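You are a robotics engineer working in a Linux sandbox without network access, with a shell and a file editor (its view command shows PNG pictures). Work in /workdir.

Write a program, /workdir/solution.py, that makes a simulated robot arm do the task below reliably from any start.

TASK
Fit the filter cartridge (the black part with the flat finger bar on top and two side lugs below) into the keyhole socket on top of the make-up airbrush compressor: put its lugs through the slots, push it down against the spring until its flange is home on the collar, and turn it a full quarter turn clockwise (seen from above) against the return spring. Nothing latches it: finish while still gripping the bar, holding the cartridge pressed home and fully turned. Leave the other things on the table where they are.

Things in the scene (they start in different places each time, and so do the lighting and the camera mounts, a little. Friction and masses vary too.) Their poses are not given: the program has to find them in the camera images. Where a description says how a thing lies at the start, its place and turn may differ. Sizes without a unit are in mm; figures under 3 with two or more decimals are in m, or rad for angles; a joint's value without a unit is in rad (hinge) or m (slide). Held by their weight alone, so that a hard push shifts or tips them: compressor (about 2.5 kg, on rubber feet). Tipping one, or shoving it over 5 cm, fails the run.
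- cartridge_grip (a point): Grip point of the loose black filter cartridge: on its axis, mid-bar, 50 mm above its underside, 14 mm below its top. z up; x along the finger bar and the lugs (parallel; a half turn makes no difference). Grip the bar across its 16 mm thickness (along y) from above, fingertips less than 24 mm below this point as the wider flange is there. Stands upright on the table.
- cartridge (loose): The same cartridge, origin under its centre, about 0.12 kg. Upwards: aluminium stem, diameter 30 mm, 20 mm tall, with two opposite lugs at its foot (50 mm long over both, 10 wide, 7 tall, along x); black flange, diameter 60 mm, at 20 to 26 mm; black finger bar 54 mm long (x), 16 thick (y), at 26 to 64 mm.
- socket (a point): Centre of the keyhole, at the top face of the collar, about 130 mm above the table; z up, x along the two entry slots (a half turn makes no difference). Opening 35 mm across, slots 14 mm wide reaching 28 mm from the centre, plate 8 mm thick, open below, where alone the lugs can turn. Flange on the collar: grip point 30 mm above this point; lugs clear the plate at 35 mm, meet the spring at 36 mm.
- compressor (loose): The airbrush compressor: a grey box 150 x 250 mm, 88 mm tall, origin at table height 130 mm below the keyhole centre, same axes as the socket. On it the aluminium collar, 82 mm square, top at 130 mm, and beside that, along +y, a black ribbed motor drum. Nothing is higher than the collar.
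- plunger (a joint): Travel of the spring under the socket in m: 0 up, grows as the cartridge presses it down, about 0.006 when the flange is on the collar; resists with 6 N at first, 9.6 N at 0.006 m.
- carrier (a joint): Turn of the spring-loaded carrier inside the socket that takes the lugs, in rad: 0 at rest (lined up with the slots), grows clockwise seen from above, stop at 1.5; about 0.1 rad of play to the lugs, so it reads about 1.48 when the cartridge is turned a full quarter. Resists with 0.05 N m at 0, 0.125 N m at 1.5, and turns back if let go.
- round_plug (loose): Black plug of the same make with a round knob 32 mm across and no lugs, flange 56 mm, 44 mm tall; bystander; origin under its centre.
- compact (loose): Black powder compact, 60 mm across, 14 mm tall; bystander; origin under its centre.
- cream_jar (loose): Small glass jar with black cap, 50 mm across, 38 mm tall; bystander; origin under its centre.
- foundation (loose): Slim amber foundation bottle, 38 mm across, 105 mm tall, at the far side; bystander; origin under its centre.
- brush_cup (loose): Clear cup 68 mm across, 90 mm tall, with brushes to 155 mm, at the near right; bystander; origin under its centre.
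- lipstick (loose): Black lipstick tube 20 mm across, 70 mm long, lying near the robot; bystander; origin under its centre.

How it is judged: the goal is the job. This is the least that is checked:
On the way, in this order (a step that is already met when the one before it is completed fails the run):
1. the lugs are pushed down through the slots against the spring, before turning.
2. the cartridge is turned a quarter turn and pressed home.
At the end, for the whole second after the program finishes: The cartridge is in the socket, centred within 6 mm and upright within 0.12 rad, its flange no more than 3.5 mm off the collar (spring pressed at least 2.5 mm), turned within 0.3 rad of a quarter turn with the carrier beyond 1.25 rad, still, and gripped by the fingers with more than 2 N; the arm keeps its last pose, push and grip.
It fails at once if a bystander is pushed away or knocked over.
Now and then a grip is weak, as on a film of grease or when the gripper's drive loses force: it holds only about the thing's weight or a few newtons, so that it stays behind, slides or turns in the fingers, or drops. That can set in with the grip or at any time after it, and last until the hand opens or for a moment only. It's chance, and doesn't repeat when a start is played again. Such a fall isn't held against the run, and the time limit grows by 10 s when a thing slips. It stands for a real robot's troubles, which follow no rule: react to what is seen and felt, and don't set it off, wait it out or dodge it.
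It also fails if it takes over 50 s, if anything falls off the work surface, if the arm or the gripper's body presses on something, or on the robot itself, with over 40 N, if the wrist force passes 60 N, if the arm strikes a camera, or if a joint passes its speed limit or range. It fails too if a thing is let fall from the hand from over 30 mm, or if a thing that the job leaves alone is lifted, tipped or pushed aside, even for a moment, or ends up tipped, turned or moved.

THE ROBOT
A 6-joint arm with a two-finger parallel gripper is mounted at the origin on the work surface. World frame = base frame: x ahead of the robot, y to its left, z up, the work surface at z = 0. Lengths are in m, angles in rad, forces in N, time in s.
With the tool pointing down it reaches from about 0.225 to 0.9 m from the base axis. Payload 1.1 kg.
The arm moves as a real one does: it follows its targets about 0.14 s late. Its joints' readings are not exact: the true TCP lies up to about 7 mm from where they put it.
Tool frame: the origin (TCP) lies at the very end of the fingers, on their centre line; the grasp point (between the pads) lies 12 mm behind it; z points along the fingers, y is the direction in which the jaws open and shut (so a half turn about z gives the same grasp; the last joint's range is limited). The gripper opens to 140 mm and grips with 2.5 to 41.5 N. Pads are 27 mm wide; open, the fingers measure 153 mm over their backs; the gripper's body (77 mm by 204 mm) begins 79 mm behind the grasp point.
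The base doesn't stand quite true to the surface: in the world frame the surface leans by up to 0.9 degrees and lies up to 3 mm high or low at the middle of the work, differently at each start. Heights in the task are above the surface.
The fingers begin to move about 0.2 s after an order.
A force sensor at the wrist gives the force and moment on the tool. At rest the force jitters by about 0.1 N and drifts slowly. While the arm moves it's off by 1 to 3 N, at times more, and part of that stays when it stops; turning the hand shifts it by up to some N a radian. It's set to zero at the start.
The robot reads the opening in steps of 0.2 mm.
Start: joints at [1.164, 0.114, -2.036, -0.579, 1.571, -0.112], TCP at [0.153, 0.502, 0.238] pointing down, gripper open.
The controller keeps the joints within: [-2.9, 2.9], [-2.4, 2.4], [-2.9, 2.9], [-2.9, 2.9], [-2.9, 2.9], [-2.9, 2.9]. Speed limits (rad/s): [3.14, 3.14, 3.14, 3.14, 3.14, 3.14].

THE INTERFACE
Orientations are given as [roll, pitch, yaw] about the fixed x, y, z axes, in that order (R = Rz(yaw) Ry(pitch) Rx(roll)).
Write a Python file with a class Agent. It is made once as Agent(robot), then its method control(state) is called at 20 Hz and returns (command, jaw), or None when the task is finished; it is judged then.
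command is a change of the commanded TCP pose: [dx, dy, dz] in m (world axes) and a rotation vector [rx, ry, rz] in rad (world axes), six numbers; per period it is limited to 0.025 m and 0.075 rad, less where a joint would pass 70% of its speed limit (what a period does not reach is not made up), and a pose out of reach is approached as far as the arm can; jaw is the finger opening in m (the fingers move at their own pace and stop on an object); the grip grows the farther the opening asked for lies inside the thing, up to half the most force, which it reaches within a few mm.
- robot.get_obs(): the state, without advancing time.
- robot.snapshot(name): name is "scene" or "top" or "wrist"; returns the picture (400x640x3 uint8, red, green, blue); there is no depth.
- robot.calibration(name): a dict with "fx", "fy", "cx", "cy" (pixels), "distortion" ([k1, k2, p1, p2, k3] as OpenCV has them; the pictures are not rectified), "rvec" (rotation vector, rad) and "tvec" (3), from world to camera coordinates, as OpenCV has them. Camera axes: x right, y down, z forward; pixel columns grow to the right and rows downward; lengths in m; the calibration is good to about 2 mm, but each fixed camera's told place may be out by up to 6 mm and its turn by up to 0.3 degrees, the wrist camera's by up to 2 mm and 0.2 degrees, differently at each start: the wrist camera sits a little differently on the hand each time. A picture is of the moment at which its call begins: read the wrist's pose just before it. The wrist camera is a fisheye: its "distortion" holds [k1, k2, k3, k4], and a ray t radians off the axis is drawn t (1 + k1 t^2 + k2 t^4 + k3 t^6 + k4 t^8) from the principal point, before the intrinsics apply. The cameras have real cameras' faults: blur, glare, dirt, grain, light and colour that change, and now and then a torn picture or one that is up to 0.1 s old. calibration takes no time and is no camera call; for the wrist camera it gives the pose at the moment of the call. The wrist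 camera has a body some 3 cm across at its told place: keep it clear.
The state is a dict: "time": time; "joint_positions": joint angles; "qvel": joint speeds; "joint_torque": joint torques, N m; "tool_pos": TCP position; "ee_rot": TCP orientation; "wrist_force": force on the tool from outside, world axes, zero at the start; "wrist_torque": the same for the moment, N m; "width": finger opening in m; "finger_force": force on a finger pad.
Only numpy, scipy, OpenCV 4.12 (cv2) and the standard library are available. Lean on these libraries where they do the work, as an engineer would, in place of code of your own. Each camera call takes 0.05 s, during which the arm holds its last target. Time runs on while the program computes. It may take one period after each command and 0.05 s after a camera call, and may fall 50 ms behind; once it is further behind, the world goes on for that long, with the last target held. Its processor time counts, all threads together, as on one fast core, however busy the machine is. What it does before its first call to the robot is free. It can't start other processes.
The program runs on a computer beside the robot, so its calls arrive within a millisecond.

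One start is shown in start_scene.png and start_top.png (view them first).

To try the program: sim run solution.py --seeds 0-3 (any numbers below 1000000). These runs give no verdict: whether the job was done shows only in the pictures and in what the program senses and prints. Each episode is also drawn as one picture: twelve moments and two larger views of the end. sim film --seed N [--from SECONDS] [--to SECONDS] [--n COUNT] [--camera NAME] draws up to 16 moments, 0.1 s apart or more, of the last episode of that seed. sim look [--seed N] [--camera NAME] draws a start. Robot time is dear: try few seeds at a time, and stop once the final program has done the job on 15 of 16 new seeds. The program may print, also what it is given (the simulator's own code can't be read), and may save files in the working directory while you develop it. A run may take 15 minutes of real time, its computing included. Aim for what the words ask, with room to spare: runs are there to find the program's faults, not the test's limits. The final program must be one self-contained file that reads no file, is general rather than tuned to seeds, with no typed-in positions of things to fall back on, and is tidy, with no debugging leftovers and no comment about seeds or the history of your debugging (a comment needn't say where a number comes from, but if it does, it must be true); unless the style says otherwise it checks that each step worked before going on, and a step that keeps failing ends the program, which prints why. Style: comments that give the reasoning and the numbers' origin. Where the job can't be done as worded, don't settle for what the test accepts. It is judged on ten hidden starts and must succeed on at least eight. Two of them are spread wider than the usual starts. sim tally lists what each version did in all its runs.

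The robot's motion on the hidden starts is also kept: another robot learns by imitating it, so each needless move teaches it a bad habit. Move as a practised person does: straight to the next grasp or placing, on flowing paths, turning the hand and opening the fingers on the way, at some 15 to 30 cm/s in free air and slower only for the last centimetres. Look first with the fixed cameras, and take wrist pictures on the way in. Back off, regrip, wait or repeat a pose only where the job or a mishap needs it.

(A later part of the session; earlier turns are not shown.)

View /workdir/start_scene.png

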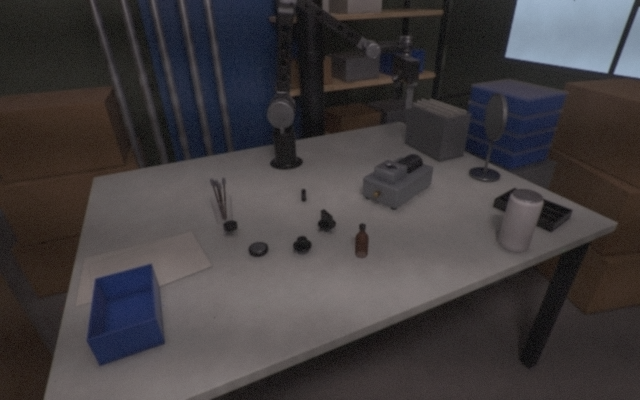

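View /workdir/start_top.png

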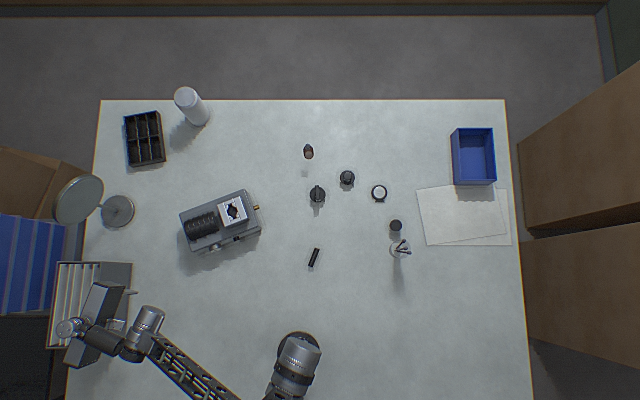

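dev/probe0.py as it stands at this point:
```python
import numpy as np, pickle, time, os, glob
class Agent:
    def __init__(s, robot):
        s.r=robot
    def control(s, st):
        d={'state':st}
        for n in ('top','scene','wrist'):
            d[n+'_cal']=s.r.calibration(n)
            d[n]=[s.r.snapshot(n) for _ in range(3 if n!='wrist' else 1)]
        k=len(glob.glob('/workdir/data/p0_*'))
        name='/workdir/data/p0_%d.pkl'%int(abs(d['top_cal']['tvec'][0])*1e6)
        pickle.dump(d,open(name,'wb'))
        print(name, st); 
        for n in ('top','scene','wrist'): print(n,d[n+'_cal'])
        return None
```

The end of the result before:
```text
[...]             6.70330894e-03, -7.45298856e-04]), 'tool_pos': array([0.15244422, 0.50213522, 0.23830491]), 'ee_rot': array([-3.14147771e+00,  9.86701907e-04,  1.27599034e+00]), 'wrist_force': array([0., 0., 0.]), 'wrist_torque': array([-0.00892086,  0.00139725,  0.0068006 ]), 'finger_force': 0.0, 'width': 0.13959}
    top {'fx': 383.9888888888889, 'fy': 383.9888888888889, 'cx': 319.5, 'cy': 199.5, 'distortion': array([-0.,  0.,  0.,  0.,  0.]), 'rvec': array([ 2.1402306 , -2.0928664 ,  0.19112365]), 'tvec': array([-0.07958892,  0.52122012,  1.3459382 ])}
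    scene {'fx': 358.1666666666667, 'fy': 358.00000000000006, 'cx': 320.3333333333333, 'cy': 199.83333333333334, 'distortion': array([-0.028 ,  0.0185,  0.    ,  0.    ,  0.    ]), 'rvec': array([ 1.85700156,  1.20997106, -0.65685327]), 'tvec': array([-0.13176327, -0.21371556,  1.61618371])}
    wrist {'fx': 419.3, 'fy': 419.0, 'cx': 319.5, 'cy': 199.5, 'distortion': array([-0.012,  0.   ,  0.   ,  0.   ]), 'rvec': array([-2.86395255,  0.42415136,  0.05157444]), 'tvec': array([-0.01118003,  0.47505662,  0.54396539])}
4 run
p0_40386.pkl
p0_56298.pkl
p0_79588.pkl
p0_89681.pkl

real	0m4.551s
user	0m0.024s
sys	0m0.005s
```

```bash
cd /workdir; cat > dev/v0.py <<'E'
import numpy as np, pickle, glob, cv2
from scipy.spatial.transform import Rotation as Ro
np.set_printoptions(precision=4,suppress=True)
rows=[]
for f in sorted(glob.glob('data/p0_*')):
    d=pickle.load(open(f,'rb')); st=d['state']
    for n in ('top','scene','wrist'):
        c=d[n+'_cal']; R=Ro.from_rotvec(c['rvec']).as_matrix(); C=-R.T@c['tvec']
        if n=='wrist':
            Rt=Ro.from_euler('xyz',st['ee_rot']).as_matrix()
            print('wrist in tool',Rt.T@(C-st['tool_pos']),'\n',Rt.T@R.T)
        else: print(n,C,R[2])
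    row=[]
    for n,(x0,y0) in (('top',(180,130)),('scene',(200,140))):
        im=np.mean(d[n],0)[y0:y0+140,x0:x0+250]
        im=np.clip(im/np.percentile(im,90)*220,0,255).astype(np.uint8)
        row.append(cv2.resize(im,None,fx=3.5,fy=3.5,interpolation=cv2.INTER_CUBIC))
    rows.append(np.hstack(row))
cv2.imwrite('pics/v0.png',np.vstack(rows)[...,::-1])
E
python3 dev/v0.py
```

View /workdir/pics/v0.png

```text
top [ 0.2632 -0.0773  1.4237] [ 0.2035 -0.0111 -0.979 ]
scene [ 1.4105 -0.4698  0.6803] [-0.7806  0.3358 -0.5273]
wrist in tool [ 0.0693  0.0103 -0.1722] 
 [[ 0.0009 -0.9695 -0.245 ]
 [ 1.      0.0006  0.0012]
 [-0.0011 -0.245   0.9695]]
top [ 0.2732 -0.0783  1.4227] [ 0.192   0.0005 -0.9814]
scene [ 1.4039 -0.4897  0.6478] [-0.7831  0.3737 -0.4971]
wrist in tool [ 0.0693  0.0103 -0.1722] 
 [[ 0.0009 -0.9695 -0.245 ]
 [ 1.      0.0006  0.0012]
 [-0.0011 -0.245   0.9695]]
top [ 0.2588 -0.0854  1.4196] [ 0.1893  0.0126 -0.9818]
scene [ 1.4013 -0.4811  0.6929] [-0.7685  0.3436 -0.5397]
wrist in tool [ 0.0693  0.0103 -0.1722] 
 [[ 0.0009 -0.9695 -0.245 ]
 [ 1.      0.0006  0.0013]
 [-0.0011 -0.245   0.9695]]
top [ 0.2734 -0.1017  1.4012] [ 0.1972  0.0056 -0.9804]
scene [ 1.3932 -0.4747  0.696 ] [-0.7724  0.3512 -0.5292]
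wrist in tool [ 0.0693  0.0103 -0.1722] 
 [[ 0.0009 -0.9695 -0.245 ]
 [ 1.      0.0006  0.0012]
 [-0.0011 -0.245   0.9695]]
```

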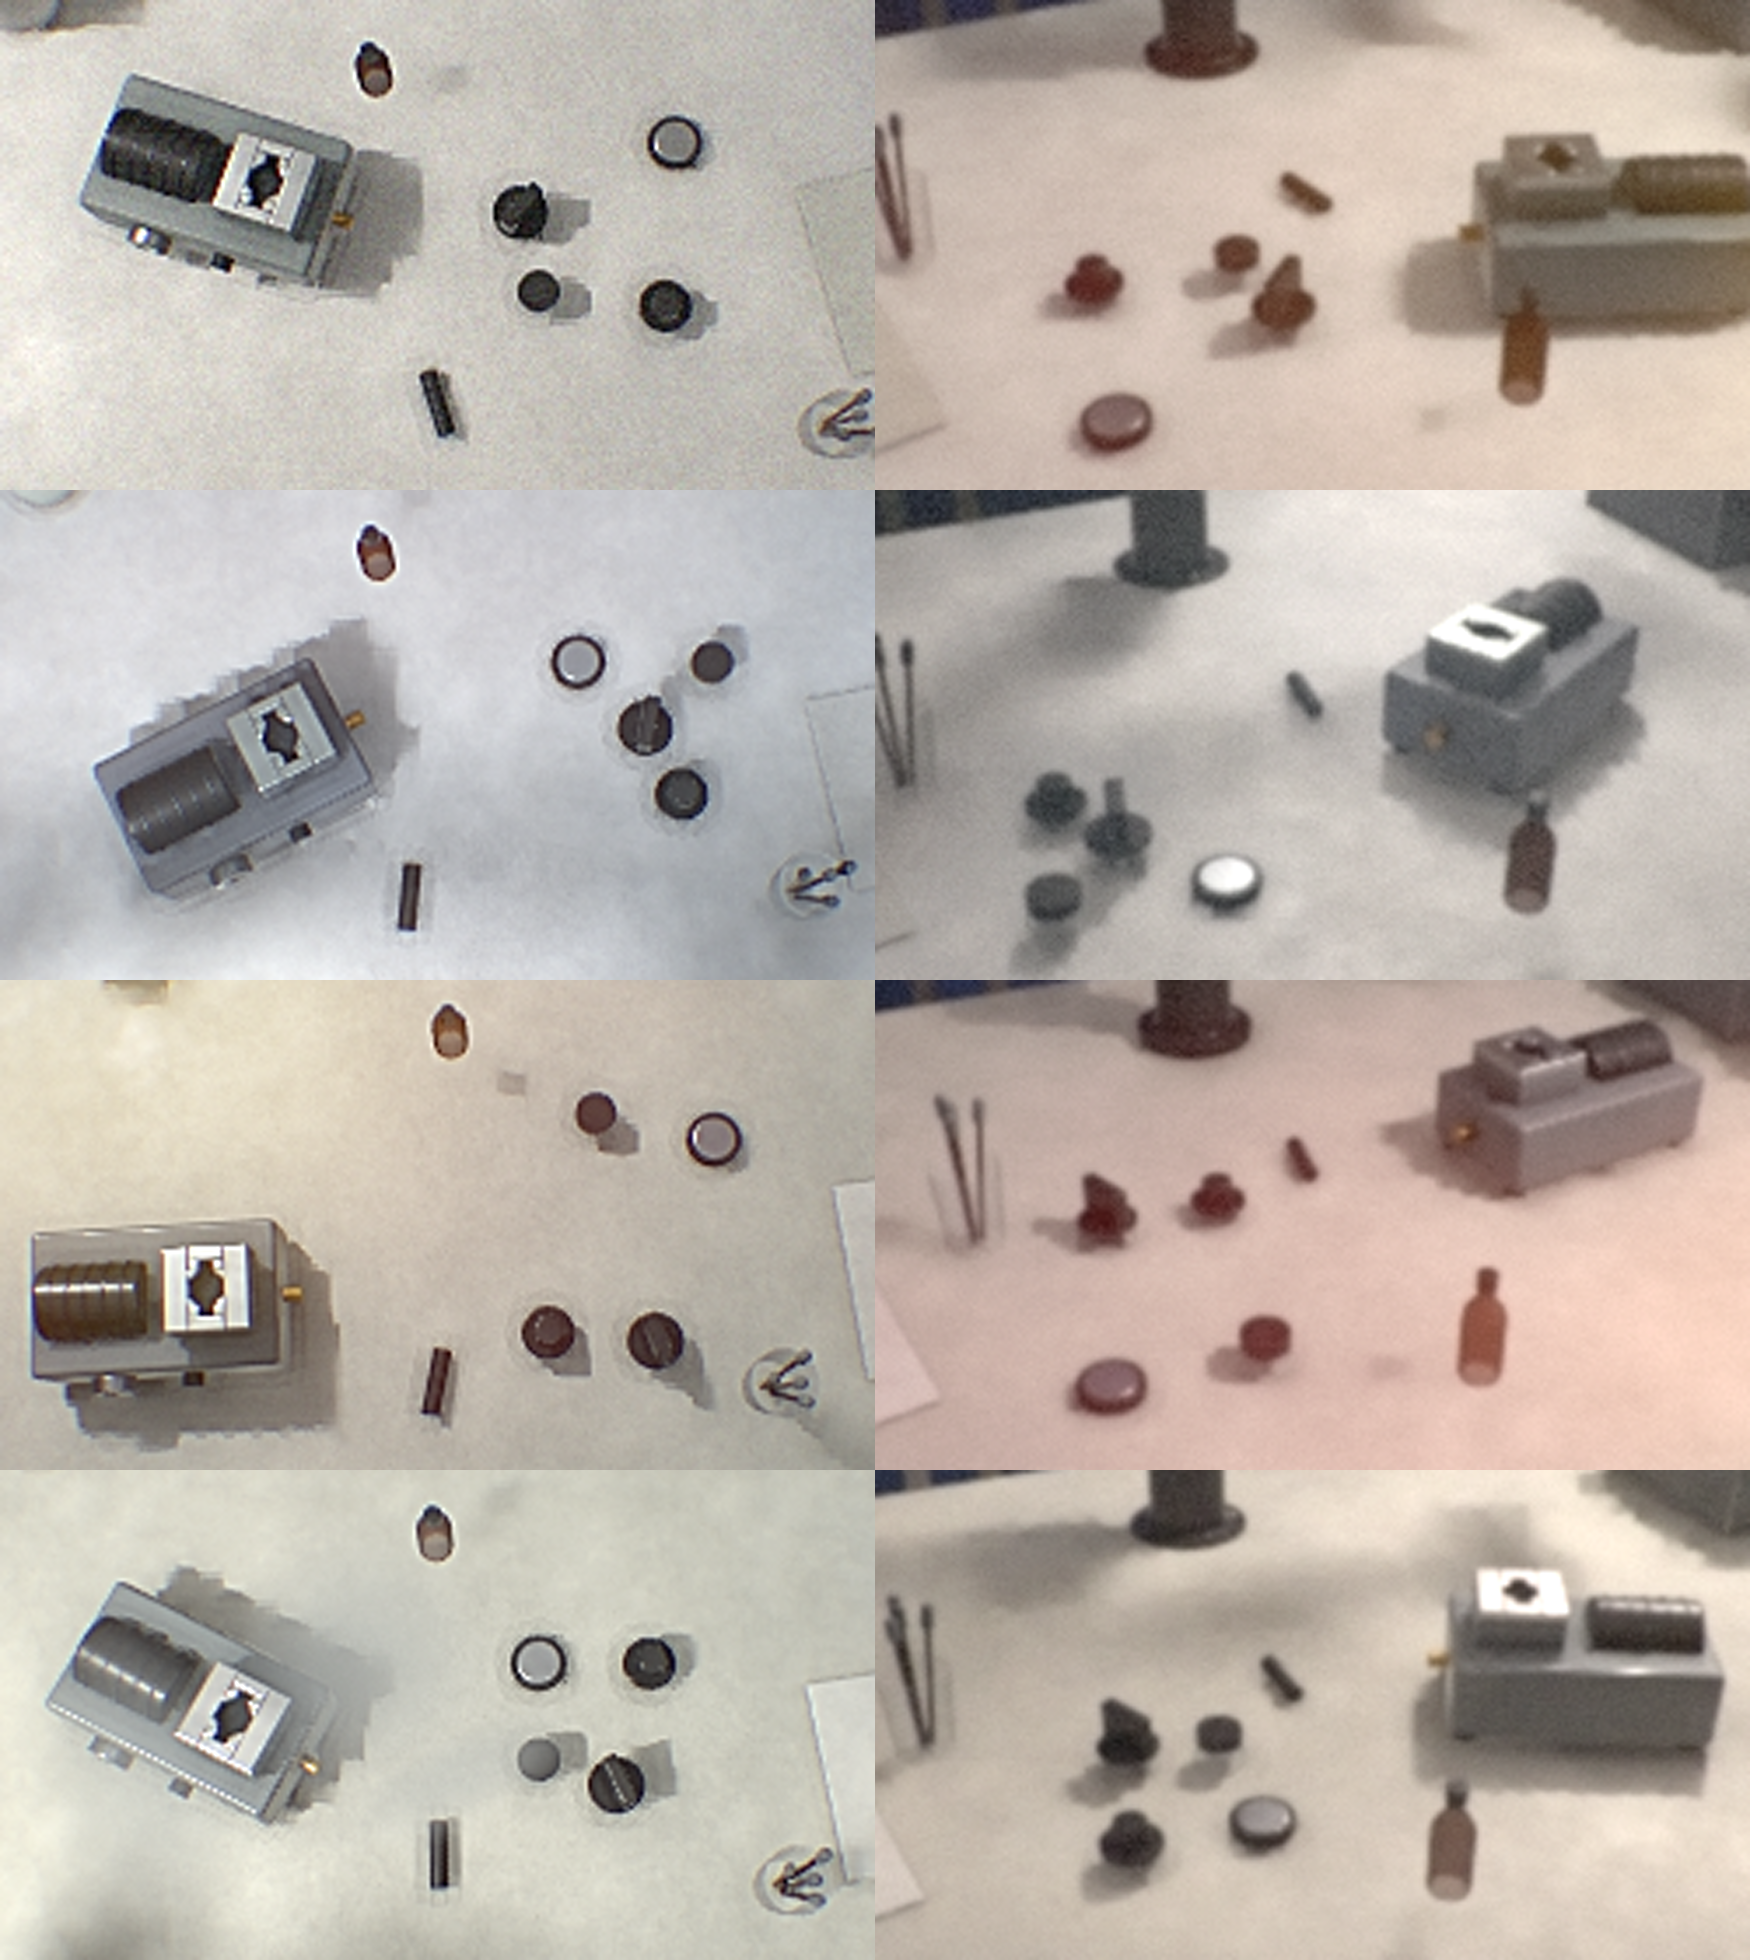

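```bash
cd /workdir; cat > dev/probe0.py <<'E'
import numpy as np, pickle
class Agent:
    def __init__(s, robot):
        s.r=robot
    def control(s, st):
        d={'state':st}
        for n in ('top','scene','wrist'):
            d[n+'_cal']=s.r.calibration(n)
            d[n]=[s.r.snapshot(n) for _ in range(3 if n!='wrist' else 1)]
        name='/workdir/data/p0_%d.pkl'%int(abs(d['top_cal']['tvec'][0])*1e6)
        pickle.dump(d,open(name,'wb'))
        print(name)
        return None
E
sim run dev/probe0.py --seeds 4-19 > dev/p.log; python3 - <<'E'
import re,os
t=open('/workdir/dev/p.log').read()
m=re.findall(r'seed (\d+):.*?(/workdir/data/p0_\d+.pkl)',t,re.S)+[(0,'/workdir/data/p0_89681.pkl'),(1,'/workdir/data/p0_56298.pkl'),(2,'/workdir/data/p0_40386.pkl'),(3,'/workdir/data/p0_79588.pkl')]
for s,f in m: os.rename(f,'/workdir/data/s%03d.pkl'%int(s))
E
cat > dev/v0.py <<'E'
import numpy as np, pickle, glob, cv2
for n,(x0,y0) in (('top',(170,120)),('scene',(190,140))):
  T=[]
  for f in sorted(glob.glob('data/s0*'))[4:]:
    d=pickle.load(open(f,'rb'))
    im=d[n][0][y0:y0+160,x0:x0+270].astype(float)
    im=np.clip(im/np.percentile(im,90)*220,0,255).astype(np.uint8)
    T.append(cv2.resize(im,None,fx=1.8,fy=1.8,interpolation=cv2.INTER_CUBIC))
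  cv2.imwrite('pics/v_%s.png'%n,np.vstack([np.hstack(T[i:i+4]) for i in range(0,16,4)])[...,::-1])
E
python3 dev/v0.py
```

View /workdir/pics/v_top.png

View /workdir/pics/v_scene.png

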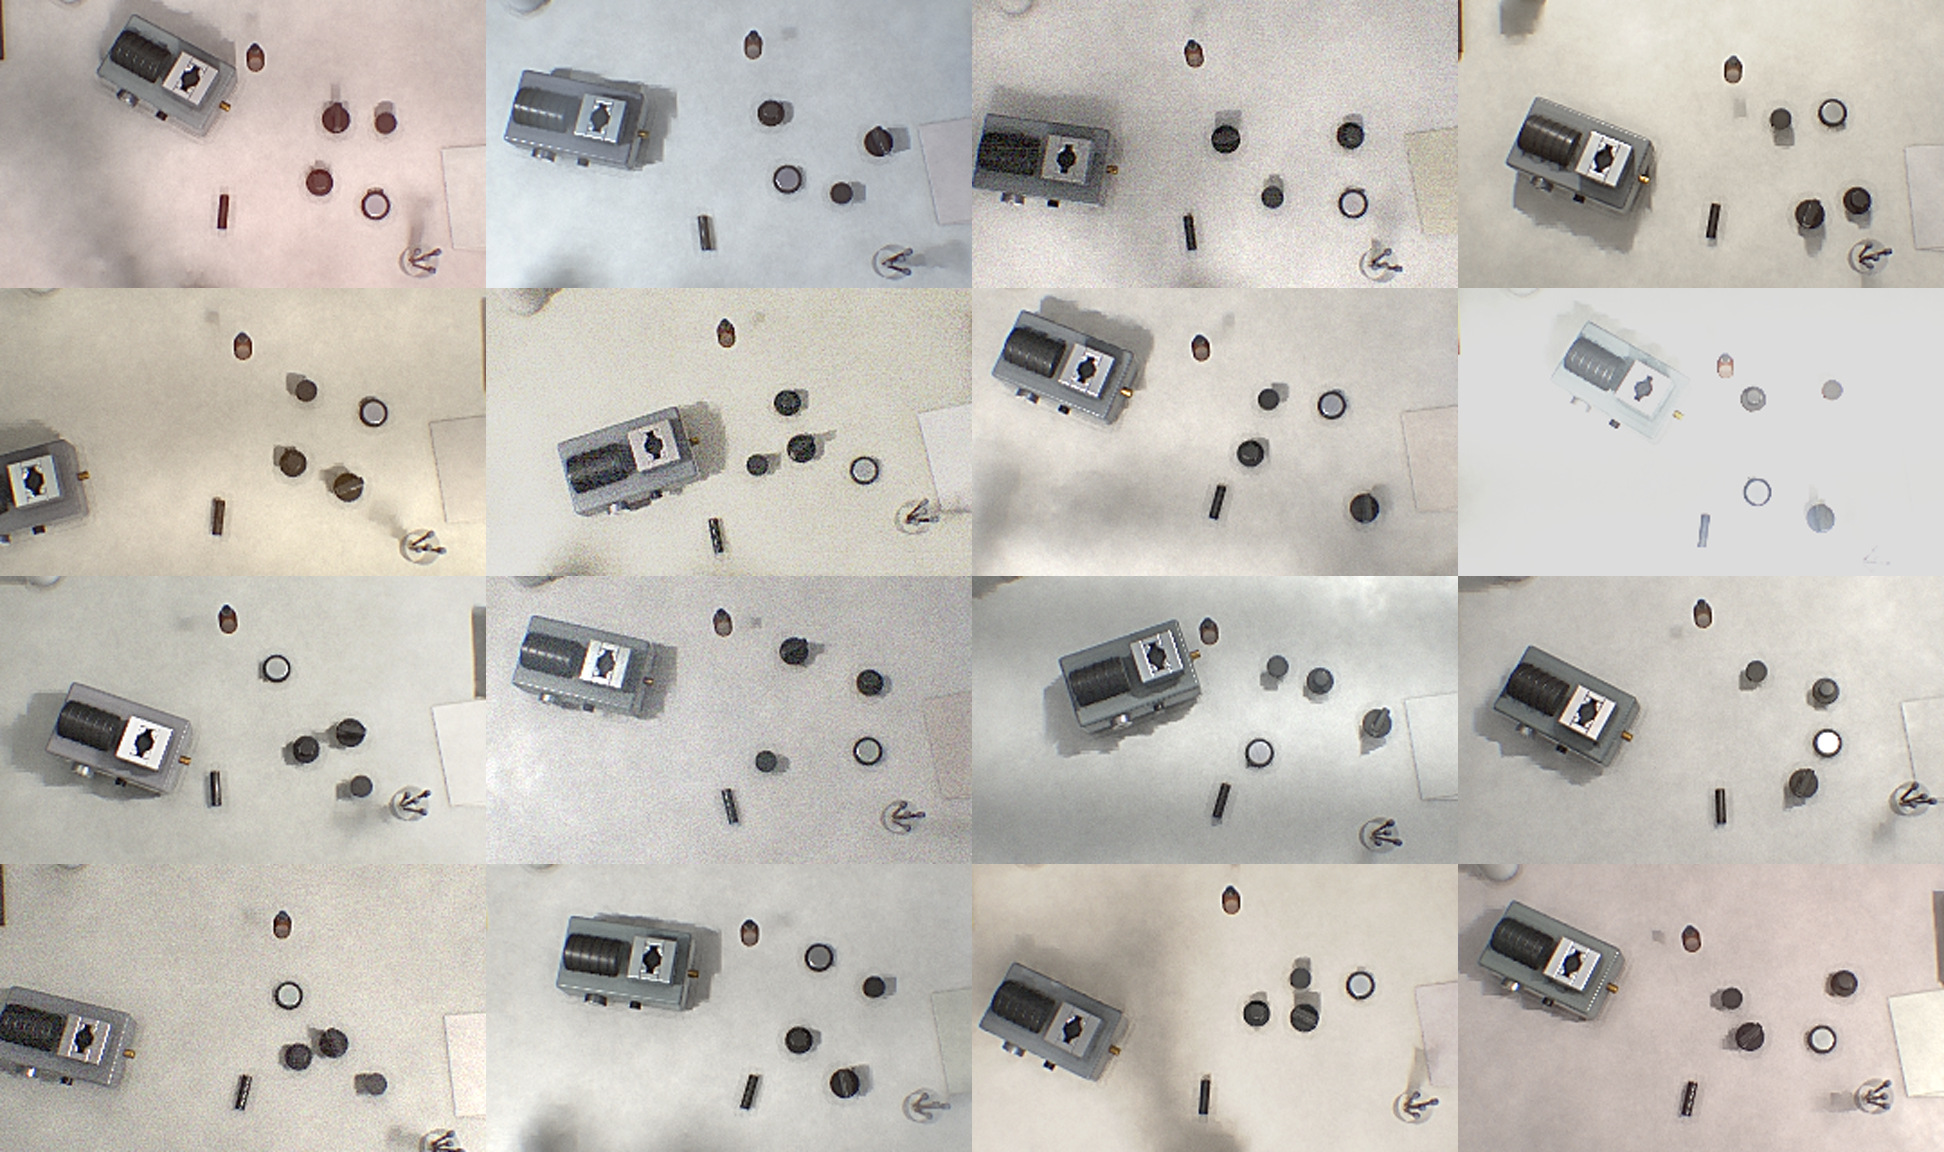

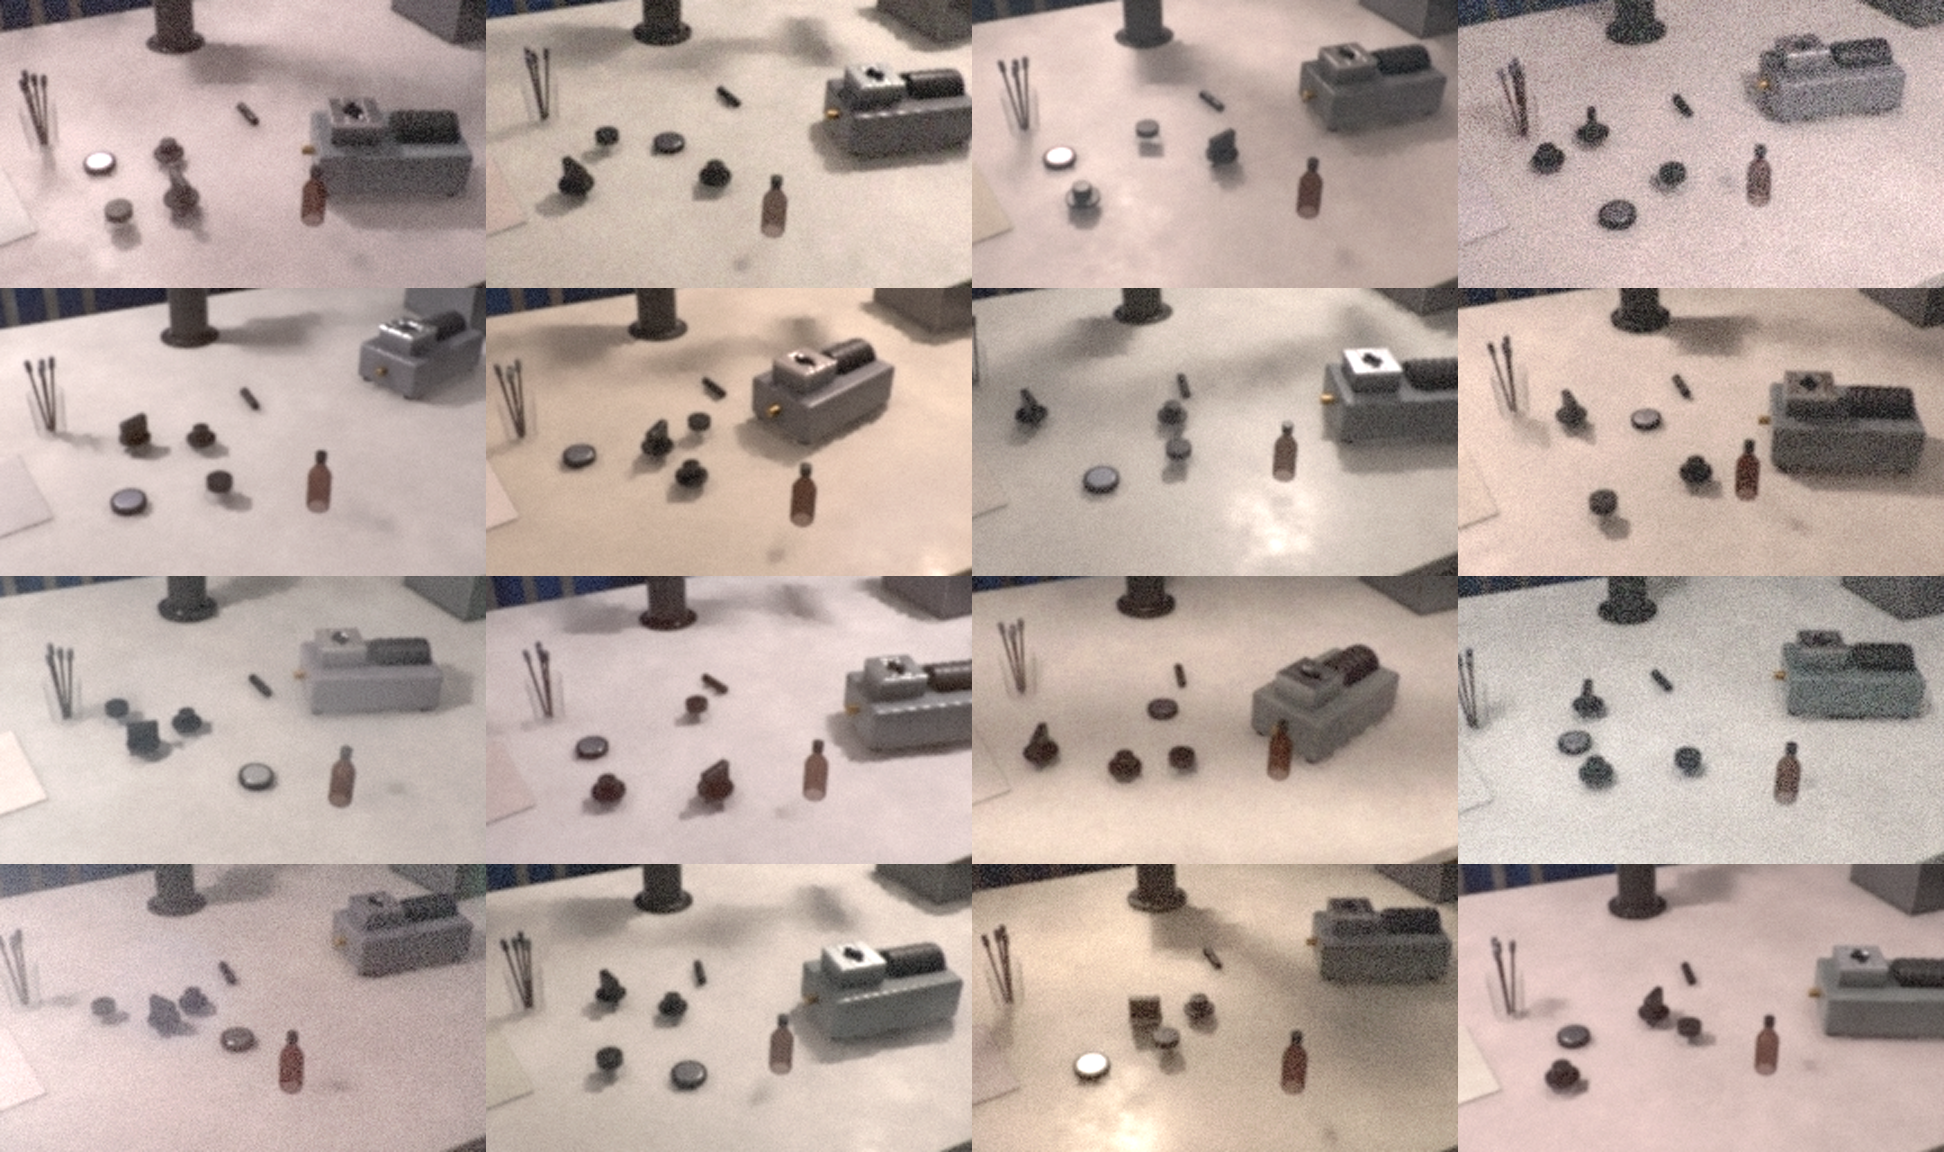

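```bash
cd /workdir; cat > dev/vis.py <<'E'
import numpy as np, cv2
from scipy.spatial.transform import Rotation

def rot_z(a):
    c, s = np.cos(a), np.sin(a)
    return np.array([[c, -s, 0.], [s, c, 0.], [0., 0., 1.]])

def circle(r, z, n=24):
    a = np.arange(n) * 2 * np.pi / n
    return np.c_[r * np.cos(a), r * np.sin(a), np.full(n, z)]

def cylinder(r, z0, z1):
    return np.vstack([circle(r, z0), circle(r, z1)])

def box(hx, y0, y1, z0, z1):
    return np.array([[x, y, z] for x in (-hx, hx) for y in (y0, y1) for z in (z0, z1)])

class Picture:
    def __init__(self, image, cal):
        self.grey = np.asarray(image, np.float32).mean(axis=2) if image.ndim == 3 else image
        self.K = np.array([[cal["fx"], 0, cal["cx"]], [0, cal["fy"], cal["cy"]], [0, 0, 1.]])
        self.D = np.asarray(cal["distortion"], float)
        self.R = Rotation.from_rotvec(cal["rvec"]).as_matrix()
        self.eye = -self.R.T @ np.asarray(cal["tvec"], float)
        self.lens = cv2.fisheye if len(self.D) == 4 else cv2

    def view(self, R, point, scale, size):
        depth = R[2] @ (point - self.eye)
        f = depth / scale
        c = (np.array(size) - 1) / 2 - R[:2] @ (point - self.eye) / scale
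        K = np.array([[f, 0, c[0]], [0, f, c[1]], [0, 0, 1.]])
        mx, my = self.lens.initUndistortRectifyMap(self.K, self.D, R @ self.R.T, K, size, cv2.CV_32FC1)
        return View(cv2.remap(self.grey, mx, my, cv2.INTER_LINEAR, borderMode=cv2.BORDER_REPLICATE), K @ R, self.eye)

    def plan(self, point, scale, size, yaw=0.):
        return self.view(np.diag([1., -1., -1.]) @ rot_z(-yaw), point, scale, size)

    def facing(self, point, scale, size):
        z = (point - self.eye) / np.linalg.norm(point - self.eye)
        x = np.cross(self.R[1], z); x /= np.linalg.norm(x)
        return self.view(np.array([x, np.cross(z, x), z]), point, scale, size)

class View:
    def __init__(self, grey, M, eye):
        self.grey, self.M, self.eye = grey, M, eye
    def project(self, points):
        h = (points - self.eye) @ self.M.T
        return h[..., :2] / h[..., 2:]
    def lift(self, pixel, z):
        ray = np.linalg.solve(self.M, [pixel[0], pixel[1], 1.])
        return self.eye + ray * (z - self.eye[2]) / ray[2]
    def draw(self, parts, pos, yaw, ground=1.):
        """parts: (convex points, shade)"""
        h, w = self.grey.shape
        canvas = np.full((2 * h, 2 * w), ground, np.float32)
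        R = rot_z(yaw)
        for points, shade in parts:
            uv = (self.project(points @ R.T + pos) * 2 + .5).astype(np.float32)
            cv2.fillConvexPoly(canvas, np.round(cv2.convexHull(uv) * 16).astype(np.int32), shade, shift=4)
        return cv2.resize(canvas, (w, h), interpolation=cv2.INTER_AREA)

H = .130
COMPRESSOR = [(box(.075, -.07, .18, .0-H, .088-H), .5), (box(.032, .05, .16, -.035, -.025), .15),
              (box(.041, -.041, .041, 0, 0), 1.), (circle(.0175, 0), .1), (box(.028, -.007, .007, 0, 0), .1)]
E
cat > dev/t1.py <<'E'
import sys; sys.path.insert(0,'dev')
from vis import *
import pickle,glob,time
def find(pic):
    v=pic.plan(np.array([.55,0,H]),.003,(240,380))
    best=(-1,)
    t=pic.plan(np.array([pic.eye[0],pic.eye[1],H]),.003,(41,41))
    for yaw in np.arange(-1,1,.05):
        T=t.draw(COMPRESSOR,np.array([pic.eye[0],pic.eye[1],H]),yaw)
        r=cv2.matchTemplate(v.grey,cv2.GaussianBlur(T,(0,0),.8),cv2.TM_CCOEFF_NORMED)
        _,m,_,l=cv2.minMaxLoc(r)
        if m>best[0]: best=(m,v.lift(np.array(l)+20,H),yaw)
    return best
A=[]
for f in sorted(glob.glob('data/s0*')):
    d=pickle.load(open(f,'rb'))
    pic=Picture(np.mean(d['top'],0),d['top_cal'])
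    m,p,y=find(pic); print(f,round(m,2),p.round(3),round(y,2))
    g=pic.plan(p,.001,(300,440),y).grey; A.append(g/np.percentile(g,90)*200)
M=np.median(A,0)
out=np.hstack([M]+A[:3]).clip(0,255).astype(np.uint8)
for k in range(0,440,50): out[(k+20)%440,:300:4]=255
cv2.imwrite('pics/t.png',cv2.resize(out,None,fx=1.5,fy=1.5))
E
python3 dev/t1.py
```

View /workdir/pics/t.png

```text
data/s000.pkl 0.85 [0.528 0.155 0.13 ] -0.5
data/s001.pkl 0.83 [0.53  0.127 0.13 ] 0.45
data/s002.pkl 0.84 [0.618 0.125 0.13 ] -0.4
data/s003.pkl 0.83 [0.441 0.206 0.13 ] 0.1
data/s004.pkl 0.88 [0.645 0.092 0.13 ] -0.4
data/s005.pkl 0.79 [0.572 0.206 0.13 ] -0.2
data/s006.pkl 0.89 [0.501 0.233 0.13 ] -0.1
data/s007.pkl 0.84 [0.474 0.158 0.13 ] -0.25
data/s008.pkl 0.9 [0.423 0.335 0.13 ] 0.3
data/s009.pkl 0.8 [0.518 0.11  0.13 ] 0.3
data/s010.pkl 0.87 [0.624 0.209 0.13 ] -0.35
data/s011.pkl 0.87 [0.596 0.098 0.13 ] -0.5
data/s012.pkl 0.89 [0.48  0.146 0.13 ] -0.3
data/s013.pkl 0.83 [0.639 0.209 0.13 ] -0.25
data/s014.pkl 0.78 [0.626 0.079 0.13 ] 0.4
data/s015.pkl 0.85 [0.524 0.199 0.13 ] -0.45
data/s016.pkl 0.82 [0.447 0.265 0.13 ] -0.15
data/s017.pkl 0.84 [0.606 0.136 0.13 ] -0.15
data/s018.pkl 0.84 [0.456 0.25  0.13 ] -0.45
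data/s019.pkl 0.88 [0.624 0.209 0.13 ] -0.4
```

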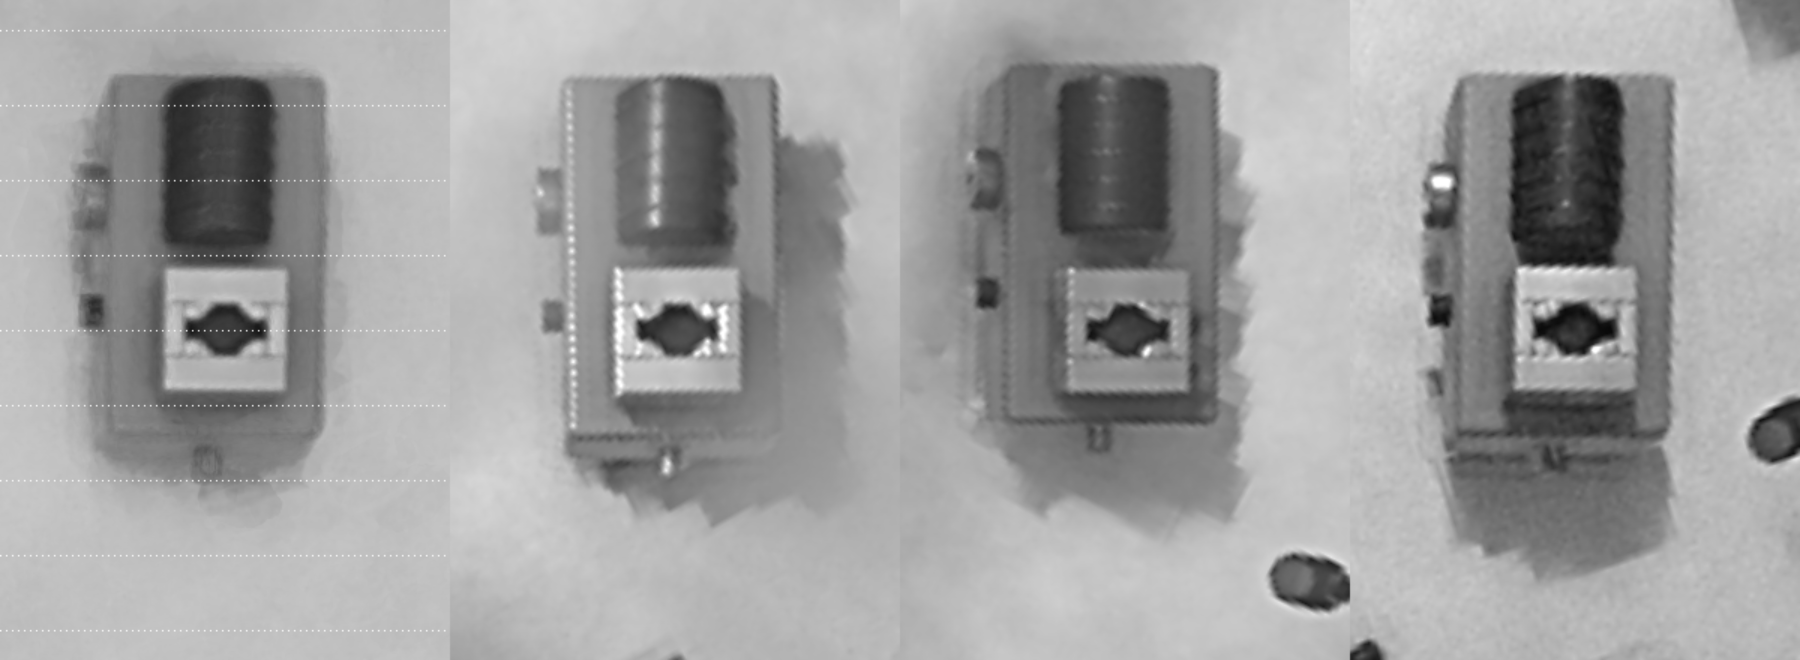

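```bash
cd /workdir; python3 - <<'E'
s=open('dev/vis.py').read()
s=s[:s.index('H = .130')]
s+='''
H = .130
COMPRESSOR = [(box(.075, -.065, .185, -H, .088-H), .55), (box(.036, .06, .172, -.04, -.025), .2),
              (box(.041, -.041, .041, 0, 0), 1.), (circle(.0175, 0), .2), (box(.028, -.007, .007, 0, 0), .2)]
CARTRIDGE = [(cylinder(.015, 0, .02), .6), (cylinder(.03, .02, .026), 0.), (box(.027, -.008, .008, .026, .064), 0.)]
OTHERS = {'plug':[(cylinder(.015, 0, .02), .6), (cylinder(.028, .02, .026), 0.), (cylinder(.016, .026, .044), 0.)],
 'jar':[(cylinder(.023, .026, .038), 0.)],
 'compact':[(cylinder(.03, 0, .014), 0.), (circle(.022, .014), .6)]}

def match(view, template):
    _, score, _, corner = cv2.minMaxLoc(cv2.matchTemplate(view.grey, template, cv2.TM_CCOEFF_NORMED))
    return score, np.array(corner) + (np.array(template.shape[::-1]) - 1) / 2

def find_socket(top):
    centre = np.array([.55, 0, H])
    table = top.plan(centre, .006, (150, 220))
    table.grey = cv2.GaussianBlur(table.grey,(0,0),.7)
    patch = top.plan(centre, .006, (31, 31))
    found = []
    for yaw in np.arange(0, 2*np.pi, np.pi/12):
        score, px = match(table, cv2.GaussianBlur(patch.draw(COMPRESSOR, centre, yaw), (0, 0), .7))
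        found.append((score, table.lift(px, H), yaw))
    found.sort(key=lambda f:-f[0])
    best=[]
    for _, pos, yaw0 in found[:3]:
      near, patch = top.plan(pos, .002, (75, 75)), top.plan(pos, .002, (61, 61))
      for yaw in yaw0 + np.arange(-.21, .22, .03):
        score, px = match(near, cv2.GaussianBlur(patch.draw(COMPRESSOR, pos, yaw), (0, 0), 1.))
        best.append((score, near.lift(px, H), yaw))
    return max(best, key=lambda f: f[0]), found

def dark_spots(top, socket, n=8):
    v = top.plan(np.array([.55, 0, .03]), .004, (200, 280))
    g = cv2.GaussianBlur(v.grey, (0, 0), 1.)
    disc = lambda d: cv2.getStructuringElement(cv2.MORPH_ELLIPSE, (d, d))
    ground = cv2.morphologyEx(g, cv2.MORPH_CLOSE, np.ones((25,25),np.uint8))
    T = np.ones((25, 25), np.float32); cv2.circle(T, (12, 12), 7, 0., -1)
    r = cv2.matchTemplate(g, cv2.GaussianBlur(T, (0, 0), 1.), cv2.TM_CCOEFF_NORMED)
    out=[]
    for _ in range(n):
        _, m, _, l = cv2.minMaxLoc(r)
        if m<.55: break
        cv2.circle(r, l, 11, 0., -1)
        out.append((m, v.lift(np.array(l) + 12, .03)*[1,1,0]))
    return out

def rank(top, scene, spots):
    res=[]
    for m, p in spots:
        mid = p + [0, 0, .03]
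        views = [(pic.facing(mid, .002, (45+2*k, 45+2*k)), pic.facing(mid, .002, (45, 45)), b) for pic, k, b in ((top, 3, 1.), (scene, 7, 1.5))]
        def score(parts, yaw):
            return [match(a, cv2.GaussianBlur(b.draw(parts, p, yaw), (0, 0), s))[0] for a, b, s in views]
        cart = max([(score(CARTRIDGE, y), y) for y in np.arange(16) * np.pi / 16], key=lambda s: sum(s[0]))
        oth = {k: score(o, 0) for k, o in OTHERS.items()}
        res.append((sum(cart[0]) - max(sum(o) for o in oth.values()), m, p, cart, oth))
    return sorted(res, key=lambda r:-r[0])
'''
open('dev/vis.py','w').write(s)
E
cat > dev/t1.py <<'E'
import sys; sys.path.insert(0,'dev')
from vis import *
import pickle,glob,time
cv2.setNumThreads(1)
for f in sorted(glob.glob('data/s0*')):
    d=pickle.load(open(f,'rb'))
    t0=time.process_time()
    top=Picture(np.mean(d['top'][:2],0),d['top_cal']); sc=Picture(np.mean(d['scene'][:2],0),d['scene_cal'])
    (m,p,y),fo=find_socket(top); t1=time.process_time()
    other=[x[0] for x in fo if np.linalg.norm(x[1]-p)>.03]
    r=rank(top,sc,dark_spots(top,p))
    print(f,round(m,2),p.round(3),round(y,2),'coarse %.2f other %.2f'%(fo[0][0],max(other)),'t %.3f %.3f'%(t1-t0,time.process_time()-t1),len(r))
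    for a in r[:3]: print('    %.3f %.2f'%a[:2],a[2][:2].round(3),np.round(a[3][0],2),round(a[3][1],2),{k:np.round(v,2).tolist() for k,v in a[4].items()})
E
python3 dev/t1.py
```

```text
data/s000.pkl 0.38 [ 0.187 -0.291  0.13 ] 1.05 coarse 0.73 other 0.71 t 0.145 0.104 8
    0.124 0.80 [ 0.372 -0.41 ] [0.64 0.64] 2.75 {'plug': [0.63, 0.47], 'jar': [0.67, 0.48], 'compact': [0.44, 0.1]}
    0.066 0.88 [ 0.476 -0.226] [0.89 0.88] 0.39 {'plug': [0.88, 0.83], 'jar': [0.71, 0.74], 'compact': [0.83, 0.55]}
    0.006 0.88 [ 0.748 -0.038] [0.7  0.79] 2.95 {'plug': [0.76, 0.59], 'jar': [0.82, 0.66], 'compact': [0.54, 0.08]}
data/s001.pkl 0.86 [0.531 0.127 0.13 ] 0.44 coarse 0.78 other 0.73 t 0.044 0.105 8
    0.191 0.72 [ 0.828 -0.014] [0.67 0.44] 2.95 {'plug': [0.74, 0.09], 'jar': [0.77, 0.15], 'compact': [0.47, 0.12]}
    0.105 0.66 [ 0.368 -0.402] [0.51 0.73] 2.36 {'plug': [0.49, 0.64], 'jar': [0.51, 0.62], 'compact': [0.3, 0.46]}
    0.031 0.90 [ 0.548 -0.242] [0.94 0.68] 2.95 {'plug': [0.92, 0.67], 'jar': [0.76, 0.59], 'compact': [0.84, 0.62]}
data/s002.pkl 0.89 [0.617 0.125 0.13 ] 5.88 coarse 0.73 other 0.69 t 0.041 0.105 8
    0.215 0.75 [ 0.328 -0.446] [0.61 0.65] 2.75 {'plug': [0.59, 0.45], 'jar': [0.59, 0.42], 'compact': [0.47, 0.23]}
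    0.094 0.90 [ 0.584 -0.13 ] [0.91 0.8 ] 2.36 {'plug': [0.88, 0.73], 'jar': [0.74, 0.7], 'compact': [0.81, 0.58]}
    -0.083 0.89 [0.76  0.014] [0.71 0.58] 2.95 {'plug': [0.78, 0.38], 'jar': [0.86, 0.51], 'compact': [0.54, -0.1]}
data/s003.pkl 0.85 [0.439 0.205 0.13 ] 0.11 coarse 0.72 other 0.72 t 0.042 0.105 8
    0.143 0.75 [ 0.368 -0.378] [0.58 0.72] 2.55 {'plug': [0.59, 0.57], 'jar': [0.57, 0.59], 'compact': [0.48, 0.36]}
    0.109 0.89 [ 0.408 -0.242] [0.91 0.94] 0.2 {'plug': [0.9, 0.84], 'jar': [0.74, 0.74], 'compact': [0.82, 0.77]}
    -0.023 0.89 [ 0.74  -0.018] [0.7  0.82] 2.16 {'plug': [0.78, 0.68], 'jar': [0.86, 0.69], 'compact': [0.51, 0.35]}
data/s004.pkl 0.88 [0.645 0.091 0.13 ] 5.84 coarse 0.80 other 0.70 t 0.043 0.104 8
    0.172 0.70 [ 0.34  -0.394] [0.58 0.71] 0.2 {'plug': [0.57, 0.55], 'jar': [0.51, 0.52], 'compact': [0.47, 0.16]}
    0.140 0.93 [ 0.616 -0.206] [0.97 0.87] 0.2 {'plug': [0.92, 0.77], 'jar': [0.77, 0.7], 'compact': [0.85, 0.66]}
    0.003 0.82 [ 0.732 -0.03 ] [0.69 0.63] 1.96 {'plug': [0.75, 0.45], 'jar': [0.81, 0.5], 'compact': [0.53, 0.04]}
data/s005.pkl 0.4 [ 0.237 -0.129  0.13 ] 0.79 coarse 0.72 other 0.68 t 0.042 0.104 8
    0.176 0.82 [ 0.296 -0.374] [0.65 0.67] 2.55 {'plug': [0.66, 0.46], 'jar': [0.67, 0.48], 'compact': [0.51, 0.24]}
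    0.082 0.91 [ 0.536 -0.342] [0.93 0.88] 0.39 {'plug': [0.92, 0.81], 'jar': [0.76, 0.73], 'compact': [0.83, 0.75]}
    -0.010 0.89 [ 0.748 -0.09 ] [0.7  0.82] 2.95 {'plug': [0.78, 0.66], 'jar': [0.84, 0.69], 'compact': [0.53, 0.36]}
data/s006.pkl 0.91 [0.501 0.233 0.13 ] 6.17 coarse 0.76 other 0.75 t 0.041 0.105 8
    0.128 0.74 [ 0.324 -0.374] [0.57 0.74] 2.75 {'plug': [0.57, 0.6], 'jar': [0.57, 0.56], 'compact': [0.42, 0.3]}
    0.096 0.65 [0.504 0.19 ] [0.64 0.39] 0.2 {'plug': [0.61, 0.32], 'jar': [0.57, 0.33], 'compact': [0.51, 0.05]}
    0.093 0.92 [ 0.564 -0.062] [0.94 0.88] 1.96 {'plug': [0.92, 0.81], 'jar': [0.75, 0.7], 'compact': [0.86, 0.74]}
data/s007.pkl 0.86 [0.473 0.159 0.13 ] 6.02 coarse 0.76 other 0.73 t 0.042 0.106 8
    0.159 0.78 [ 0.348 -0.37 ] [0.61 0.71] 2.36 {'plug': [0.63, 0.54], 'jar': [0.6, 0.54], 'compact': [0.49, 0.2]}
    0.109 0.89 [ 0.416 -0.246] [0.91 0.95] 2.95 {'plug': [0.88, 0.87], 'jar': [0.73, 0.8], 'compact': [0.82, 0.78]}
    -0.025 0.90 [ 0.704 -0.062] [0.7  0.83] 2.95 {'plug': [0.78, 0.68], 'jar': [0.87, 0.69], 'compact': [0.53, 0.27]}
data/s008.pkl 0.91 [0.423 0.335 0.13 ] 0.26 coarse 0.83 other 0.74 t 0.042 0.107 8
    0.128 0.87 [ 0.44  -0.258] [0.87 0.89] 2.16 {'plug': [0.85, 0.78], 'jar': [0.69, 0.68], 'compact': [0.82, 0.81]}
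    0.094 0.64 [ 0.324 -0.422] [0.52 0.51] 2.36 {'plug': [0.54, 0.39], 'jar': [0.48, 0.35], 'compact': [0.53, 0.3]}
    -0.007 0.89 [ 0.728 -0.038] [0.68 0.83] 2.16 {'plug': [0.76, 0.68], 'jar': [0.85, 0.68], 'compact': [0.55, 0.44]}
data/s009.pkl 0.86 [0.521 0.111 0.13 ] 0.29 coarse 0.73 other 0.70 t 0.043 0.108 8
    0.162 0.79 [ 0.372 -0.41 ] [0.61 0.7 ] 2.75 {'plug': [0.61, 0.53], 'jar': [0.63, 0.51], 'compact': [0.47, 0.18]}
    0.070 0.93 [ 0.52  -0.182] [0.93 0.89] 2.36 {'plug': [0.91, 0.84], 'jar': [0.76, 0.75], 'compact': [0.82, 0.68]}
    0.010 0.90 [ 0.772 -0.034] [0.72 0.82] 2.95 {'plug': [0.78, 0.68], 'jar': [0.84, 0.68], 'compact': [0.52, 0.29]}
data/s010.pkl 0.88 [0.623 0.207 0.13 ] 5.91 coarse 0.71 other 0.69 t 0.043 0.107 8
    0.070 0.68 [ 0.2   -0.446] [0.53 0.52] 2.55 {'plug': [0.55, 0.42], 'jar': [0.58, 0.39], 'compact': [0.36, 0.4]}
    0.063 0.96 [ 0.376 -0.35 ] [0.96 0.93] 0.0 {'plug': [0.96, 0.87], 'jar': [0.8, 0.79], 'compact': [0.86, 0.78]}
    -0.024 0.94 [ 0.596 -0.154] [0.78 0.79] 0.2 {'plug': [0.84, 0.63], 'jar': [0.94, 0.65], 'compact': [0.58, 0.33]}
data/s011.pkl 0.88 [0.597 0.097 0.13 ] 5.82 coarse 0.84 other 0.76 t 0.043 0.108 8
    0.132 0.75 [ 0.296 -0.374] [0.6  0.63] 0.2 {'plug': [0.61, 0.5], 'jar': [0.55, 0.45], 'compact': [0.5, 0.32]}
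    0.072 0.94 [ 0.376 -0.266] [0.94 0.87] 0.2 {'plug': [0.93, 0.81], 'jar': [0.81, 0.73], 'compact': [0.81, 0.76]}
    -0.048 0.85 [ 0.684 -0.054] [0.66 0.77] 2.16 {'plug': [0.75, 0.63], 'jar': [0.84, 0.65], 'compact': [0.53, 0.39]}
data/s012.pkl 0.92 [0.479 0.147 0.13 ] 5.96 coarse 0.84 other 0.73 t 0.045 0.111 8
    0.173 0.68 [ 0.376 -0.374] [0.57 0.75] 0.2 {'plug': [0.56, 0.58], 'jar': [0.49, 0.58], 'compact': [0.46, 0.33]}
    0.163 0.88 [ 0.52 -0.25] [0.9  0.85] 1.37 {'plug': [0.87, 0.72], 'jar': [0.73, 0.65], 'compact': [0.8, 0.67]}
    -0.009 0.90 [0.76  0.002] [0.73 0.83] 2.95 {'plug': [0.8, 0.69], 'jar': [0.86, 0.7], 'compact': [0.57, 0.47]}
data/s013.pkl 0.46 [0.205 0.195 0.13 ] 0.73 coarse 0.71 other 0.71 t 0.043 0.108 8
    0.182 0.83 [ 0.344 -0.378] [0.66 0.72] 2.75 {'plug': [0.68, 0.52], 'jar': [0.64, 0.52], 'compact': [0.58, 0.23]}
    0.122 0.91 [ 0.688 -0.162] [0.93 0.91] 2.16 {'plug': [0.9, 0.82], 'jar': [0.77, 0.74], 'compact': [0.82, 0.79]}
    -0.005 0.89 [ 0.752 -0.014] [0.71 0.81] 2.16 {'plug': [0.78, 0.66], 'jar': [0.85, 0.67], 'compact': [0.56, 0.3]}
data/s014.pkl 0.86 [0.627 0.079 0.13 ] 0.4 coarse 0.83 other 0.70 t 0.042 0.108 8
    0.245 0.74 [ 0.36  -0.158] [0.58 0.23] 1.57 {'plug': [0.56, -0.09], 'jar': [0.5, 0.07], 'compact': [0.51, -0.16]}
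    0.162 0.79 [ 0.3   -0.378] [0.65 0.73] 2.75 {'plug': [0.65, 0.57], 'jar': [0.59, 0.54], 'compact': [0.56, 0.18]}
    0.124 0.83 [ 0.52  -0.362] [0.87 0.97] 2.75 {'plug': [0.83, 0.89], 'jar': [0.68, 0.8], 'compact': [0.79, 0.79]}
data/s015.pkl 0.89 [0.523 0.201 0.13 ] 5.82 coarse 0.83 other 0.71 t 0.043 0.108 8
    0.123 0.88 [ 0.4   -0.218] [0.9  0.95] 2.75 {'plug': [0.86, 0.86], 'jar': [0.71, 0.74], 'compact': [0.81, 0.77]}
    0.117 0.72 [ 0.376 -0.442] [0.59 0.73] 0.2 {'plug': [0.59, 0.61], 'jar': [0.58, 0.58], 'compact': [0.49, 0.42]}
    0.098 0.72 [0.216 0.214] [0.63 0.17] 2.55 {'plug': [0.62, 0.08], 'jar': [0.56, 0.0], 'compact': [0.51, 0.07]}
data/s016.pkl 0.84 [0.445 0.267 0.13 ] -0.15 coarse 0.84 other 0.72 t 0.042 0.107 8
    0.151 0.74 [ 0.308 -0.446] [0.62 0.52] 2.36 {'plug': [0.65, 0.34], 'jar': [0.58, 0.31], 'compact': [0.56, 0.12]}
    0.098 0.81 [ 0.496 -0.21 ] [0.87 0.73] 0.39 {'plug': [0.85, 0.65], 'jar': [0.69, 0.56], 'compact': [0.8, 0.62]}
    -0.007 0.90 [ 0.736 -0.086] [0.71 0.83] 2.95 {'plug': [0.77, 0.68], 'jar': [0.85, 0.69], 'compact': [0.51, 0.41]}
data/s017.pkl 0.38 [0.333 0.223 0.13 ] 0.79 coarse 0.71 other 0.71 t 0.042 0.106 8
    0.137 0.80 [ 0.34  -0.402] [0.65 0.73] 2.75 {'plug': [0.68, 0.56], 'jar': [0.68, 0.52], 'compact': [0.48, 0.32]}
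    0.099 0.90 [ 0.384 -0.242] [0.92 0.9 ] 0.0 {'plug': [0.9, 0.82], 'jar': [0.73, 0.71], 'compact': [0.84, 0.78]}
    0.076 0.72 [ 0.716 -0.118] [ 0.72 -0.01] 1.77 {'plug': [0.73, -0.12], 'jar': [0.73, -0.13], 'compact': [0.5, 0.13]}
data/s018.pkl 0.85 [0.457 0.249 0.13 ] 5.85 coarse 0.74 other 0.73 t 0.042 0.106 8
    0.139 0.78 [ 0.336 -0.418] [0.55 0.71] 2.75 {'plug': [0.6, 0.53], 'jar': [0.62, 0.49], 'compact': [0.38, 0.28]}
    0.061 0.72 [ 0.428 -0.442] [0.67 0.63] 2.55 {'plug': [0.69, 0.55], 'jar': [0.69, 0.48], 'compact': [0.5, 0.5]}
    0.051 0.90 [ 0.508 -0.198] [0.91 0.84] 1.18 {'plug': [0.9, 0.8], 'jar': [0.73, 0.71], 'compact': [0.81, 0.8]}
data/s019.pkl 0.92 [0.623 0.209 0.13 ] 5.87 coarse 0.81 other 0.73 t 0.042 0.109 8
    0.170 0.71 [ 0.376 -0.39 ] [0.58 0.72] 0.2 {'plug': [0.59, 0.54], 'jar': [0.55, 0.54], 'compact': [0.49, 0.3]}
    0.113 0.90 [ 0.5   -0.134] [0.92 0.9 ] 2.36 {'plug': [0.89, 0.81], 'jar': [0.73, 0.72], 'compact': [0.83, 0.69]}
    0.030 0.69 [ 0.88  -0.014] [0.61 0.48] 2.36 {'plug': [0.58, 0.48], 'jar': [0.57, 0.39], 'compact': [0.43, 0.48]}
```

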